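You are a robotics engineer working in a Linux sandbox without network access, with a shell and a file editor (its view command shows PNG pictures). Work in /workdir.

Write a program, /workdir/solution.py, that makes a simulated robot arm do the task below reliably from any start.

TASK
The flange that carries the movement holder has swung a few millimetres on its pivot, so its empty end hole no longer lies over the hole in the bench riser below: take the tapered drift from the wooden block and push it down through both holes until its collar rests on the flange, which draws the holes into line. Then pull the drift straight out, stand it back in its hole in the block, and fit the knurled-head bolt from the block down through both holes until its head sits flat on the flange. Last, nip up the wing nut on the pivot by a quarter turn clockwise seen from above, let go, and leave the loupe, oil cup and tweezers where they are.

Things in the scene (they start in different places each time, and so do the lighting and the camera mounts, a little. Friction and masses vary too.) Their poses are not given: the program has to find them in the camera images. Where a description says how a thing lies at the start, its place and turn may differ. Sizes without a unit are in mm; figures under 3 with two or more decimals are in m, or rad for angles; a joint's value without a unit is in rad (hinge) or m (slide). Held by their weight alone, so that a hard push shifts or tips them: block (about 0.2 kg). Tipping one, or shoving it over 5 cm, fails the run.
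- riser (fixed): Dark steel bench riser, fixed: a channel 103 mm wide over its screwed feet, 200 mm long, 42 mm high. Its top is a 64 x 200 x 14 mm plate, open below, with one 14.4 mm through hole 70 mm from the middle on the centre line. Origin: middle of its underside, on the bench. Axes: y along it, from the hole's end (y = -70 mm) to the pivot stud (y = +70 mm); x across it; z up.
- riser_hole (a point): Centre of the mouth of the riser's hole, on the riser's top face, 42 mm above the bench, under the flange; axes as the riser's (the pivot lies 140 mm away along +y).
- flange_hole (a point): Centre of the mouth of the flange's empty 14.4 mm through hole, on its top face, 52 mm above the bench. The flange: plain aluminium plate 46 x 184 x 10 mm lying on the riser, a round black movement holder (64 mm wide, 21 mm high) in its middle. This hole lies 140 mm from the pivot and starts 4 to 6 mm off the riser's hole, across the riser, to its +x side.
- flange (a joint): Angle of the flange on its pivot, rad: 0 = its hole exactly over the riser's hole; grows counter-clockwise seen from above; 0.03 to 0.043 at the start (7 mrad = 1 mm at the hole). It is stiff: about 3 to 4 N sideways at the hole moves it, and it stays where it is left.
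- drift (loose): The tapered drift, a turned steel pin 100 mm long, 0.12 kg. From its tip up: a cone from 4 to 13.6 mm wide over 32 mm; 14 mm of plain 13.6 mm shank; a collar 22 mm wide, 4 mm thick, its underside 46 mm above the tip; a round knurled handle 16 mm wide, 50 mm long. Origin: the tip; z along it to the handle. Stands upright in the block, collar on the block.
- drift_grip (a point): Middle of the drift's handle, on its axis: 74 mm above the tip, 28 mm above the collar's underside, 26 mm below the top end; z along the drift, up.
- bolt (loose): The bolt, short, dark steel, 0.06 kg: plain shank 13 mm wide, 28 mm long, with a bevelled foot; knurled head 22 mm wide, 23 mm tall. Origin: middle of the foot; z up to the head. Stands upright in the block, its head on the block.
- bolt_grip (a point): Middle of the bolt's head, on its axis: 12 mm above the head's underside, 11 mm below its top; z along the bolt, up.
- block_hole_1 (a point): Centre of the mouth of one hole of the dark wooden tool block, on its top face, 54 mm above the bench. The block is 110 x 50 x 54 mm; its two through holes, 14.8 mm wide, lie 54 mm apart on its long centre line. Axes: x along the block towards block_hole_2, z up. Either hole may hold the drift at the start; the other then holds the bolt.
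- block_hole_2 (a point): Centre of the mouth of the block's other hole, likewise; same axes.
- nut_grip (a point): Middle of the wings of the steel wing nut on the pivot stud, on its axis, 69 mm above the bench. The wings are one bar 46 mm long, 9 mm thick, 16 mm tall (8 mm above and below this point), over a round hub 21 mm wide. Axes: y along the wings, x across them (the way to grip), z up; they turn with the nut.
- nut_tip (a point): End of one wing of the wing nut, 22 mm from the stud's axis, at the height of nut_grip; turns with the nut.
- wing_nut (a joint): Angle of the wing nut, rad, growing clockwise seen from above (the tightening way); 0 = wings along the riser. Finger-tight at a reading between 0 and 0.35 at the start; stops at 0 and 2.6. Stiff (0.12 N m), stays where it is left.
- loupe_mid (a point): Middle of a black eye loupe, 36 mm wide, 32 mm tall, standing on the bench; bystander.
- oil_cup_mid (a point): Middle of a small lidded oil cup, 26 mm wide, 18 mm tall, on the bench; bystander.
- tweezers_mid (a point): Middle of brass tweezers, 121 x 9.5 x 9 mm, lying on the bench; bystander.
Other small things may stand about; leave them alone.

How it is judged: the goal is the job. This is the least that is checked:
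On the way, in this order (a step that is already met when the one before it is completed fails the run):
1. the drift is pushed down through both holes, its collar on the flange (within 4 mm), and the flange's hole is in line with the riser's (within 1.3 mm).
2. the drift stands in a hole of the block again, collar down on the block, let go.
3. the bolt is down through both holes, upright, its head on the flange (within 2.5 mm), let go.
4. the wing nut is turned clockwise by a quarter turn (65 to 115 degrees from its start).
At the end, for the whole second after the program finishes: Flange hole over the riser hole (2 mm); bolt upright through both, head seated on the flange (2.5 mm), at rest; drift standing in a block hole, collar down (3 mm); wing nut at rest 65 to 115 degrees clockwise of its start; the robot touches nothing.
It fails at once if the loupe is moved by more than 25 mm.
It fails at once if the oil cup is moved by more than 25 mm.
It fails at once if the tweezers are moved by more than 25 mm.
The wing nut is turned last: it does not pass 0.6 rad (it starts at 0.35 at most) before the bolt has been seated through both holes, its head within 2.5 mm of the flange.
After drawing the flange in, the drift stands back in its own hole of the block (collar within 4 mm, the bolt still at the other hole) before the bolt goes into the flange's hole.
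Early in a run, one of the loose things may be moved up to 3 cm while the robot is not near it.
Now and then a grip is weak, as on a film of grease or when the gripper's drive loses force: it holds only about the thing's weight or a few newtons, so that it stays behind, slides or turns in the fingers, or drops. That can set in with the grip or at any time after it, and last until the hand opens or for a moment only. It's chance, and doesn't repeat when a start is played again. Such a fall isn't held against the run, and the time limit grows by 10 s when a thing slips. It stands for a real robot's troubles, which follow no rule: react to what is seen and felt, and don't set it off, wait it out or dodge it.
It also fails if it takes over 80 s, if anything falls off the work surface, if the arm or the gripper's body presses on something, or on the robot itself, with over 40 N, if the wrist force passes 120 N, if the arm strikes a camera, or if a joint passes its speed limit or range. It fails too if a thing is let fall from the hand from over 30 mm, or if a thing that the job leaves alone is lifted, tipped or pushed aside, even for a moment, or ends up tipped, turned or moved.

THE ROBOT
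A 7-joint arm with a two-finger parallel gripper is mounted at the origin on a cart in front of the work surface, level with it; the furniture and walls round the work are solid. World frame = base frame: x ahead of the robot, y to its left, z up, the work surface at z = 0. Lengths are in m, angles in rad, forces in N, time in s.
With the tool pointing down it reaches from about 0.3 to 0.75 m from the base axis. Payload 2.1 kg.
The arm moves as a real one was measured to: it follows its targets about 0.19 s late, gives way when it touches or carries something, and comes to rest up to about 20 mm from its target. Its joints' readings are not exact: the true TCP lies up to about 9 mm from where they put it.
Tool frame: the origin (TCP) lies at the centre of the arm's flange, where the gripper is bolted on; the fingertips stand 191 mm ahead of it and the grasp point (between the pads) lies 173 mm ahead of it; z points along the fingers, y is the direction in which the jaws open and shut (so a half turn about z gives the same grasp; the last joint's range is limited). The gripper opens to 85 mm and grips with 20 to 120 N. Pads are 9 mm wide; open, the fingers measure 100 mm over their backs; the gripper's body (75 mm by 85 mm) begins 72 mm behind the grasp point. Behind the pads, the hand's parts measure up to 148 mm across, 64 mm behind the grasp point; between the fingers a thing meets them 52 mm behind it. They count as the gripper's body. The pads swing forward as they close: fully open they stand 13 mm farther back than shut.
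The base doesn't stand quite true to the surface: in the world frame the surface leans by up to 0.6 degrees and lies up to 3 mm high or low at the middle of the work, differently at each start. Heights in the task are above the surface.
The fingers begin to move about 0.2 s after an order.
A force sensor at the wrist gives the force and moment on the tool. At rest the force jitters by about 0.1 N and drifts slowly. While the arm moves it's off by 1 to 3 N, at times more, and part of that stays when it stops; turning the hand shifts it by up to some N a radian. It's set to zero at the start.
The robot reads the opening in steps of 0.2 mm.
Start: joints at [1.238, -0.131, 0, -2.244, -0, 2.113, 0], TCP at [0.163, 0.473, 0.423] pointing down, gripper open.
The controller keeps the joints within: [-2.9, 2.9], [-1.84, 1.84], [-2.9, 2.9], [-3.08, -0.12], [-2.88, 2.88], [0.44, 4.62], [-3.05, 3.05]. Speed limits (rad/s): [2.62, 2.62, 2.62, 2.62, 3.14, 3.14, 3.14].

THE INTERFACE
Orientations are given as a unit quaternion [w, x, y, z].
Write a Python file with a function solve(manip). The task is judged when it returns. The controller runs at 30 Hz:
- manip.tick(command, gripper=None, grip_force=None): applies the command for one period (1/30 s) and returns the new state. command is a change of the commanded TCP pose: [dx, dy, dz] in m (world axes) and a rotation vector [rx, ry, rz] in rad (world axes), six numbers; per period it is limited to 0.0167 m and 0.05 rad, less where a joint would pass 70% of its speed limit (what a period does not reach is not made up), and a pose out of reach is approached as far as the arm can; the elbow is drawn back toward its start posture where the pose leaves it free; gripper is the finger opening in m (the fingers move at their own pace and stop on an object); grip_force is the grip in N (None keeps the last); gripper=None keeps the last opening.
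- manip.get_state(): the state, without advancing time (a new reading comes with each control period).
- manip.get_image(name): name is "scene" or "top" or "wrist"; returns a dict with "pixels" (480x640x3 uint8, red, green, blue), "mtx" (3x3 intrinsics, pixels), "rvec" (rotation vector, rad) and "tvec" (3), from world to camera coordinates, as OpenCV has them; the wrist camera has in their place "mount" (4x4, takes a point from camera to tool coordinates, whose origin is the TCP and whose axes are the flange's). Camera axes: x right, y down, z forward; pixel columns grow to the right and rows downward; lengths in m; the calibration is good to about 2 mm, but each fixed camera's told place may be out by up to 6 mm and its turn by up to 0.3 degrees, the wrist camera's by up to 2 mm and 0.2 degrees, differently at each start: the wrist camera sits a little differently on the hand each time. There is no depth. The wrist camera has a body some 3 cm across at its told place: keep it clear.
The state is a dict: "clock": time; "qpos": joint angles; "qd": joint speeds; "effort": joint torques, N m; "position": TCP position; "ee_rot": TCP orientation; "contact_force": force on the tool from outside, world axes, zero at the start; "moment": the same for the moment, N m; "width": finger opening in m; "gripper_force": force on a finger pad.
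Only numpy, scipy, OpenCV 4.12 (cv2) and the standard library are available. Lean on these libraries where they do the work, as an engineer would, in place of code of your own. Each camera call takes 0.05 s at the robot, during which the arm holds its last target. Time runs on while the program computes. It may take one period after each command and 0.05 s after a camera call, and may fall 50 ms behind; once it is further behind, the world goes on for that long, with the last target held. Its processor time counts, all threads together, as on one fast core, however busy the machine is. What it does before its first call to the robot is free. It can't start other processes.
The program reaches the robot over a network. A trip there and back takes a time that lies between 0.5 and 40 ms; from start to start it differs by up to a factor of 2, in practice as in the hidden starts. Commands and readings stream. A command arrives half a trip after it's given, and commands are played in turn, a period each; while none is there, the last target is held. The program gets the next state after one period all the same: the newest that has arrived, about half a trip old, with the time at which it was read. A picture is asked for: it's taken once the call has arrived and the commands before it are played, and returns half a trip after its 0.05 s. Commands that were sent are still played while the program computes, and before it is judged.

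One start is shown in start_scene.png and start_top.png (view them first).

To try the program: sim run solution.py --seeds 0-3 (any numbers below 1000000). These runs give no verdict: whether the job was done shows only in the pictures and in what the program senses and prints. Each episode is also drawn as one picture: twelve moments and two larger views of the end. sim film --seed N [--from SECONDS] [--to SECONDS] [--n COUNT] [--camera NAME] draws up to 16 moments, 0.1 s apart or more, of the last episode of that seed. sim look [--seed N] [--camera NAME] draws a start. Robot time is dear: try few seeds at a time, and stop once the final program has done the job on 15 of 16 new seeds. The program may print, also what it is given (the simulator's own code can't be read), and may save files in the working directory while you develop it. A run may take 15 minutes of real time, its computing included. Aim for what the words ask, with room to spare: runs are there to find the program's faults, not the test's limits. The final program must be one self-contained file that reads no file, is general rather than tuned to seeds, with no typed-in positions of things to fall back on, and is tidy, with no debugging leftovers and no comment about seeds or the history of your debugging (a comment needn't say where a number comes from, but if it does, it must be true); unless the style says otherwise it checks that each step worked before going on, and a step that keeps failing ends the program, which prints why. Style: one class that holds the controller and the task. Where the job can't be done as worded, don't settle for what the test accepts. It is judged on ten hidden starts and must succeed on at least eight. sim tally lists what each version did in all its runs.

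View /workdir/start_scene.png

View /workdir/start_top.png

```bash
cd /workdir; ls -la; sim --help; sim run --help; sim look --help; sim film --help; nproc; python3 -V
```

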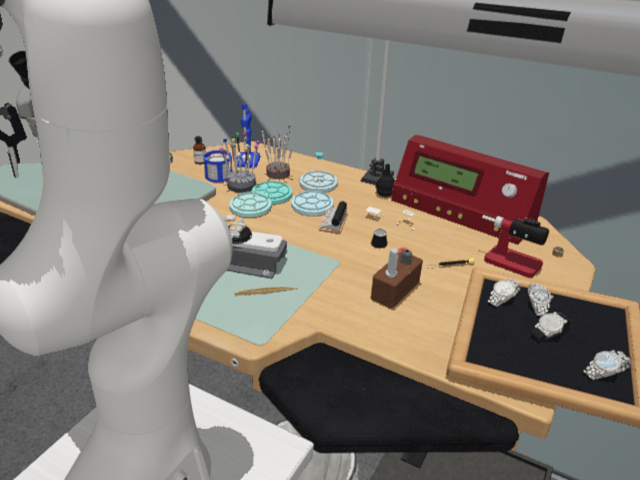

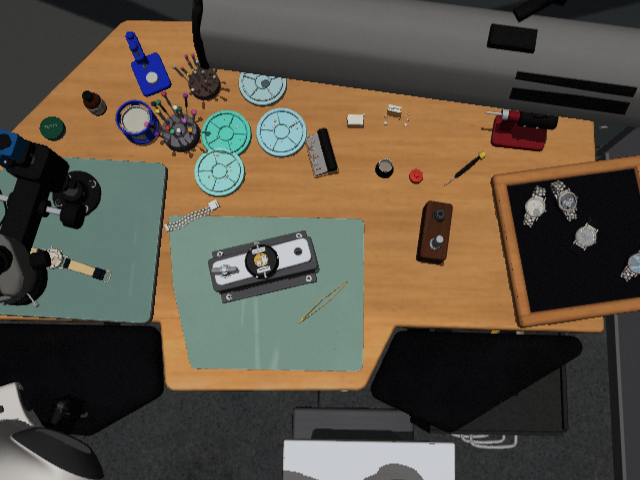

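```text
total 828
drwxr-xr-x  3 agent agent   4096 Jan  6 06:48 .
drwxr-xr-x 23 root  root    4096 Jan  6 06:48 ..
drwxr-xr-x  2 agent agent   4096 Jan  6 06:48 pics
-rw-r--r--  1 agent agent 401291 Jan  1  1970 start_scene.png
-rw-r--r--  1 agent agent 431725 Jan  1  1970 start_top.png
usage: sim [-h] {run,look,film,tally} ...

positional arguments:
  {run,look,film,tally}

options:
  -h, --help            show this help message and exit
usage: sim run [-h] [--seeds SEEDS] [--film] program

positional arguments:
  program

options:
  -h, --help     show this help message and exit
  --seeds SEEDS
  --film
usage: sim look [-h] [--seed SEED] [--camera CAMERA]

options:
  -h, --help       show this help message and exit
  --seed SEED
  --camera CAMERA
usage: sim film [-h] [--seed SEED] [--from START] [--to STOP] [--n N]
                [--camera CAMERA]

options:
  -h, --help       show this help message and exit
  --seed SEED
  --from START
  --to STOP
  --n N
  --camera CAMERA
4
Python 3.13.15
```

```bash
cd /workdir; for s in 0 1 2 3 4 5; do sim look --seed $s --camera top; done; sim look --seed 0 --camera wrist; sim look --seed 0; ls -la pics; sim tally; python3 -c "import cv2,scipy,numpy;print(cv2.__version__,scipy.__version__,numpy.__version__)"; pip list 2>/dev/null
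```

```text
picture: /workdir/pics/look_1.png
picture: /workdir/pics/look_2.png
picture: /workdir/pics/look_3.png
picture: /workdir/pics/look_4.png
picture: /workdir/pics/look_5.png
picture: /workdir/pics/look_6.png
picture: /workdir/pics/look_7.png
picture: /workdir/pics/look_8.png
total 3440
drwxr-xr-x 2 agent agent   4096 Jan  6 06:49 .
drwxr-xr-x 3 agent agent   4096 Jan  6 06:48 ..
-rw-r--r-- 1 agent agent 428396 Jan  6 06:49 look_1.png
-rw-r--r-- 1 agent agent 430748 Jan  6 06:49 look_2.png
-rw-r--r-- 1 agent agent 433656 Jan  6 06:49 look_3.png
-rw-r--r-- 1 agent agent 427052 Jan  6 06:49 look_4.png
-rw-r--r-- 1 agent agent 428881 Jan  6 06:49 look_5.png
-rw-r--r-- 1 agent agent 430880 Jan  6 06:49 look_6.png
-rw-r--r-- 1 agent agent 539719 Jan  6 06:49 look_7.png
-rw-r--r-- 1 agent agent 379345 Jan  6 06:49 look_8.png
no runs yet
4.12.0 1.16.1 2.3.5
```

```bash
cd /workdir; for s in 6 7 8 9 10 11; do sim look --seed $s --camera top; done; python3 -c "
import cv2,numpy as np
ims=[cv2.imread(f'pics/look_{i}.png') for i in [1,2,3,4,5,6,9,10,11,12,13,14]]
print(ims[0].shape)
for k in range(2):
  a=ims[6*k:6*k+6]
  cv2.imwrite(f'm{k}.png',np.vstack([np.hstack(a[:3]),np.hstack(a[3:])]))
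"
```

View /workdir/m0.png

View /workdir/m1.png

View /workdir/pics/look_7.png

```text
picture: /workdir/pics/look_9.png
picture: /workdir/pics/look_10.png
picture: /workdir/pics/look_11.png
picture: /workdir/pics/look_12.png
picture: /workdir/pics/look_13.png
picture: /workdir/pics/look_14.png
(480, 640, 3)
```

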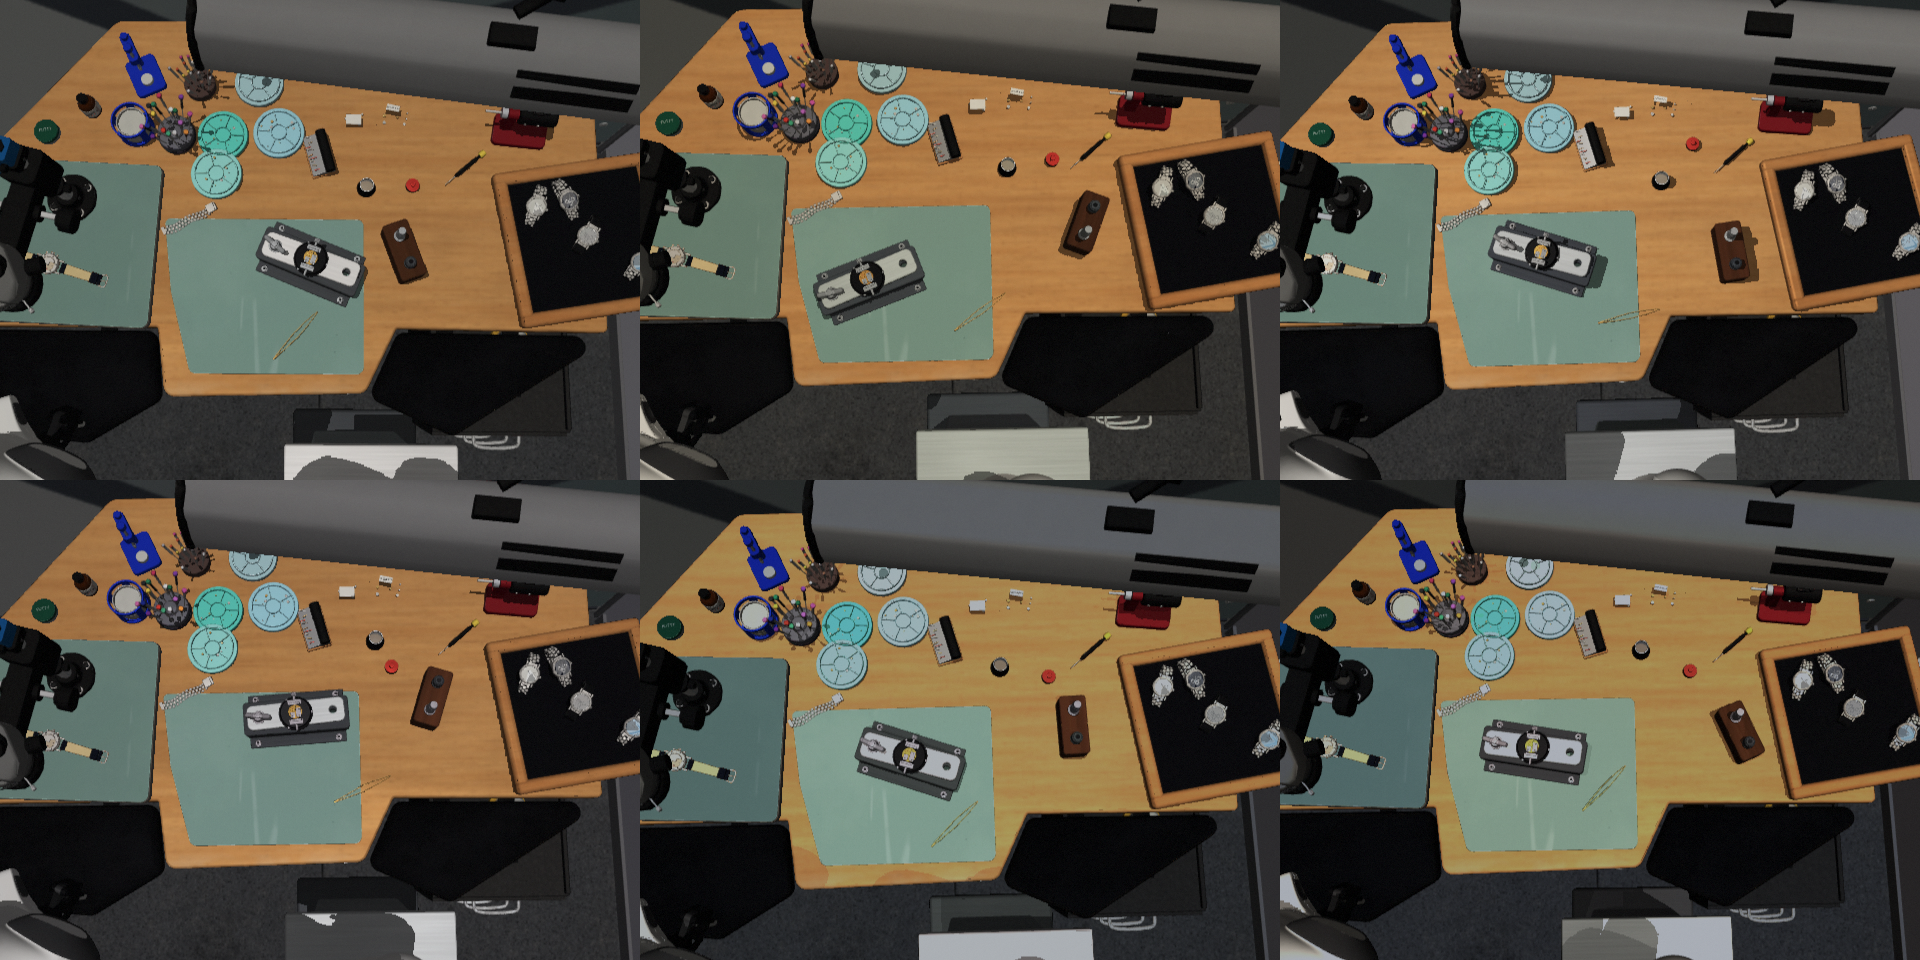

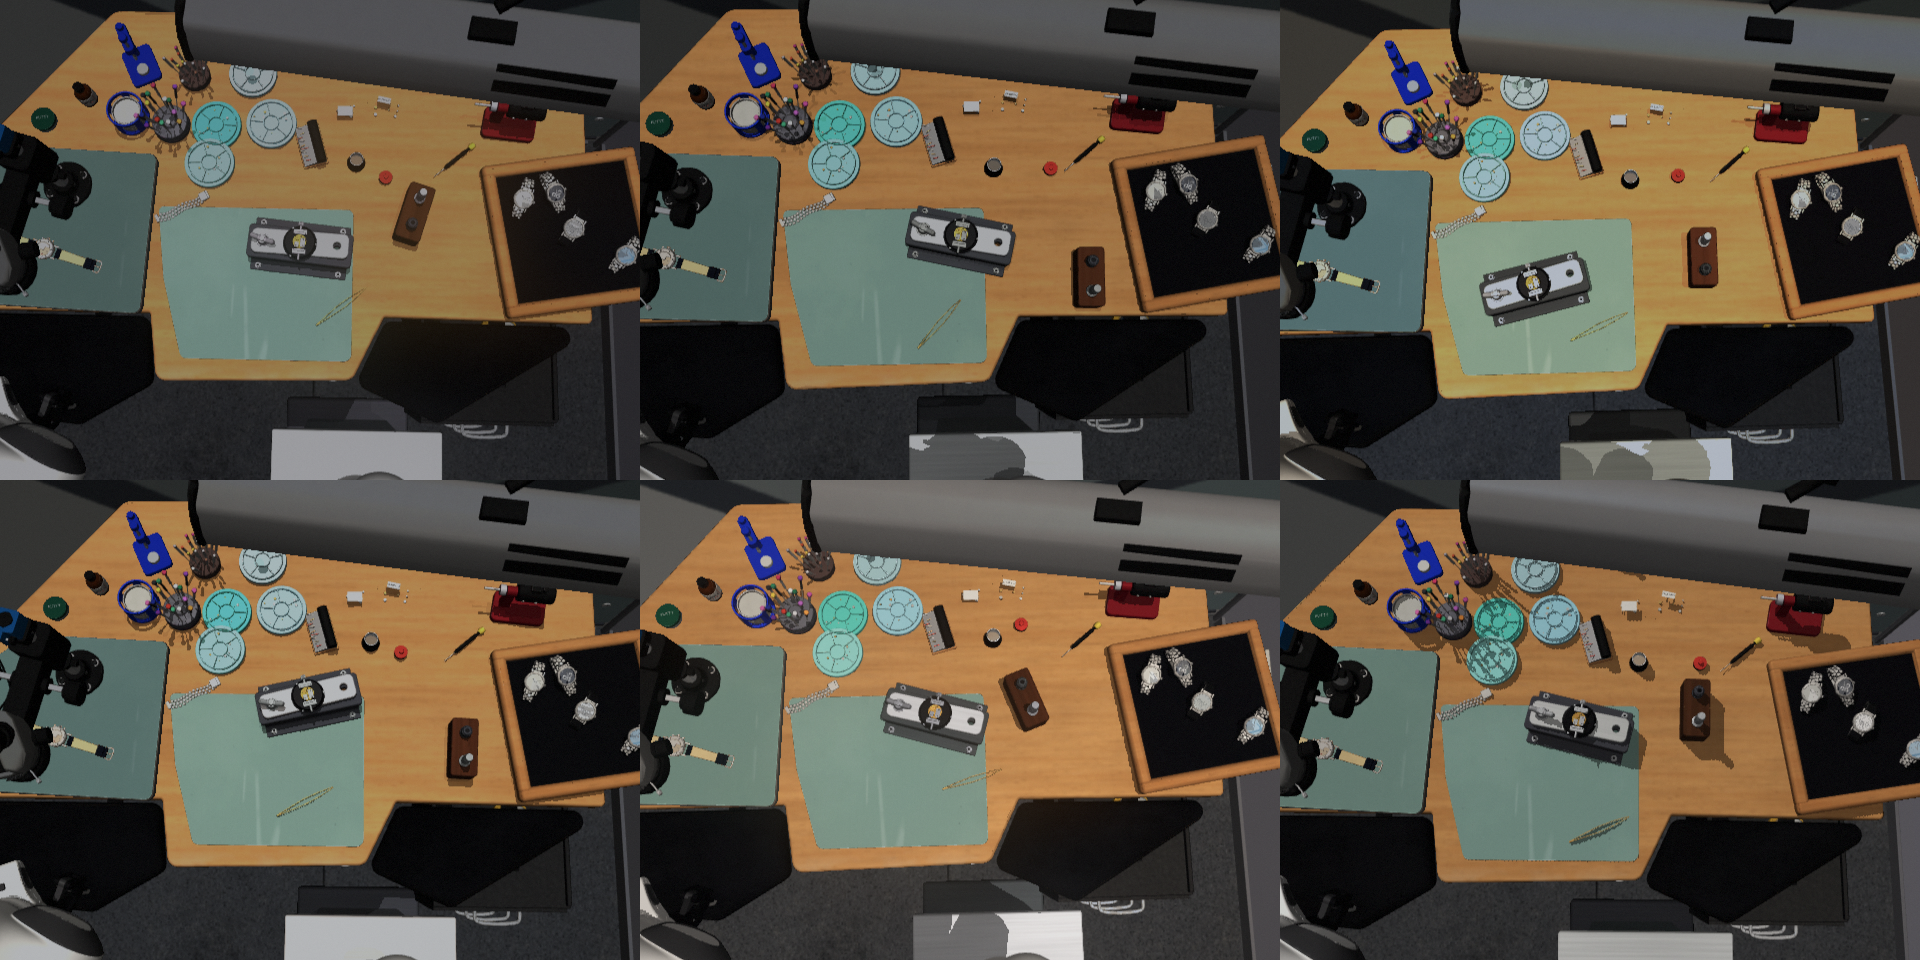

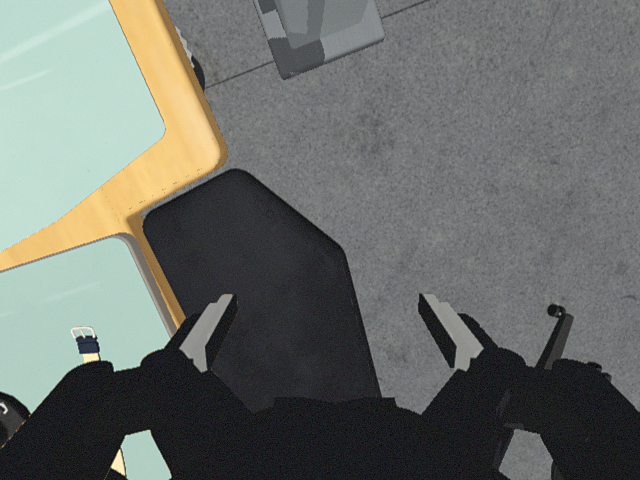

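```bash
cd /workdir; mkdir -p d; cat > p0.py <<'E'
import numpy as np, pickle, time
def solve(m):
    np.set_printoptions(precision=4,suppress=True)
    s=m.get_state(); print(s)
    D={}
    for n in ['top','scene','wrist']:
        D[n]=m.get_image(n); print(n,{k:v for k,v in D[n].items() if k!='pixels'})
    print(m.get_state()['clock'])
    D['s']=s
    pickle.dump(D,open('d/p0_%d.pkl'%int(time.time()*10),'wb'))
E
sim run p0.py --seeds 0-1; ls d
```

```text
seed 0: ran (1.51 s)
  peaks (forces smoothed over 0.04 s; joint_speed as a share of its limit): {'wrist_N': 0.05, 'joint_speed': 0.0}
  printed:
    {'clock': 0.0, 'qpos': array([ 1.238 , -0.1284,  0.0001, -2.2449, -0.    ,  2.1126,  0.0001]), 'qd': array([-0.0009, -0.0004, -0.0007,  0.0003,  0.0005,  0.0012, -0.0002]), 'effort': array([ -0.0584, -27.0595,  -0.1778,  23.4646,   0.68  ,   2.4902,
            -0.0151]), 'position': array([0.1633, 0.4726, 0.4208]), 'ee_rot': array([ 0.0011,  0.8145,  0.5802, -0.0016]), 'contact_force': array([0., 0., 0.]), 'moment': array([-0.0019, -0.0012, -0.0029]), 'gripper_force': 0.0, 'width': 0.085466}
    top {'mtx': array([[721.5447,   0.    , 328.5543],
           [  0.    , 721.5447, 239.9388],
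           [  0.    ,   0.    ,   1.    ]]), 'rvec': array([ 2.1304, -2.1254,  0.1838]), 'tvec': array([0.0782, 0.5273, 1.3022])}
    scene {'mtx': array([[605.1498,   0.    , 316.6664],
           [  0.    , 605.1498, 238.1122],
           [  0.    ,   0.    ,   1.    ]]), 'rvec': array([ 1.8968, -1.1242,  0.568 ]), 'tvec': array([-0.2009,  0.3187,  0.8398])}
    wrist {'mtx': array([[364.0437,   0.    , 320.453 ],
           [  0.    , 364.0437, 235.767 ],
           [  0.    ,   0.    ,   1.    ]]), 'mount': array([[-0.0002,  0.9651,  0.2621, -0.0759],
           [-1.    ,  0.0001, -0.0011,  0.0023],
           [-0.0011, -0.2621,  0.9651,  0.019 ],
           [ 0.    ,  0.    ,  0.    ,  1.    ]])}
    0.2
seed 1: ran (1.52 s)
  peaks (forces smoothed over 0.04 s; joint_speed as a share of its limit): {'wrist_N': 0.02, 'joint_speed': 0.0}
  printed:
    {'clock': 0.0, 'qpos': array([ 1.238 , -0.1283,  0.    , -2.2449,  0.    ,  2.1127, -0.    ]), 'qd': array([-0.0007, -0.0002,  0.0009,  0.0007,  0.0004,  0.0008,  0.0006]), 'effort': array([ -0.213 , -26.832 ,  -0.3501,  23.5389,   0.6851,   2.5106,
            -0.0155]), 'position': array([0.1633, 0.4726, 0.4208]), 'ee_rot': array([ 0.0011,  0.8145,  0.5802, -0.0016]), 'contact_force': array([0., 0., 0.]), 'moment': array([ 0.0029, -0.0065,  0.0019]), 'gripper_force': 0.0, 'width': 0.085466}
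    top {'mtx': array([[721.5447,   0.    , 328.5543],
           [  0.    , 721.5447, 239.9388],
           [  0.    ,   0.    ,   1.    ]]), 'rvec': array([ 2.1296, -2.1699,  0.1605]), 'tvec': array([0.0718, 0.4931, 1.3124])}
    scene {'mtx': array([[605.1498,   0.    , 316.6664],
           [  0.    , 605.1498, 238.1122],
           [  0.    ,   0.    ,   1.    ]]), 'rvec': array([ 1.9189, -1.1019,  0.5843]), 'tvec': array([-0.2032,  0.3343,  0.8205])}
    wrist {'mtx': array([[364.0437,   0.    , 320.453 ],
           [  0.    , 364.0437, 235.767 ],
           [  0.    ,   0.    ,   1.    ]]), 'mount': array([[-0.0002,  0.9651,  0.2621, -0.0759],
           [-1.    ,  0.0001, -0.0011,  0.0023],
           [-0.0011, -0.2621,  0.9651,  0.019 ],
           [ 0.    ,  0.    ,  0.    ,  1.    ]])}
    0.2083
2 run
p0_17992182547.pkl
p0_17992182552.pkl
```

```bash
cd /workdir; cat > a0.py <<'E'
import cv2,numpy as np,pickle,glob
np.set_printoptions(precision=4,suppress=True)
D=pickle.load(open(sorted(glob.glob('d/p0*'))[0],'rb'))
def ray(c,uv):
    R=cv2.Rodrigues(c['rvec'])[0]; o=-R.T@c['tvec']; d=R.T@np.linalg.solve(c['mtx'],[*uv,1]); return o,d
def at(c,uv,z):
    o,d=ray(c,uv); return o+d*(z-o[2])/d[2]
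print(ray(D['top'],(320,240)),ray(D['scene'],(320,240)))
for uv in [(310,260),(404,252),(228,280),(310,213),(450,277),(413,210),(300,390),(600,330),(100,190)]: print(uv,at(D['top'],uv,.05))
for z in (.3,.4,.5):print(at(D['top'],(197,65),z),at(D['top'],(630,112),z))
o,d=ray(D['top'],(195,40));o2,d2=ray(D['scene'],(270,15))
t=np.linalg.lstsq(np.c_[d,-d2],o2-o,rcond=None)[0];print(o+d*t[0],o2+d2*t[1])
im=D['top']['pixels'][190:330,230:450,::-1]
cv2.imwrite('z.png',cv2.resize(im,None,fx=6,fy=6,interpolation=cv2.INTER_CUBIC))
E
python3 a0.py
```

View /workdir/z.png

```text
(array([0.2913, 0.0745, 1.3746]), array([ 0.1748,  0.0155, -0.9846])) (array([-0.3482, -0.4574,  0.7188]), array([ 0.7196,  0.4252, -0.549 ]))
(310, 260) [0.4887 0.1138 0.05  ]
(404, 252) [ 0.5041 -0.0608  0.05  ]
(228, 280) [0.451 0.265 0.05 ]
(310, 213) [0.5778 0.1144 0.05  ]
(450, 277) [ 0.4575 -0.145   0.05  ]
(413, 210) [ 0.584 -0.079  0.05 ]
(300, 390) [0.2524 0.1301 0.05  ]
(600, 330) [ 0.3609 -0.4155  0.05  ]
(100, 190) [0.6215 0.5116 0.05  ]
[0.7628 0.2873 0.3   ] [ 0.6858 -0.3911  0.3   ]
[0.7189 0.2675 0.4   ] [ 0.649  -0.3478  0.4   ]
[0.675  0.2477 0.5   ] [ 0.6123 -0.3044  0.5   ]
[0.745  0.2666 0.4255] [0.7333 0.2827 0.4232]
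```

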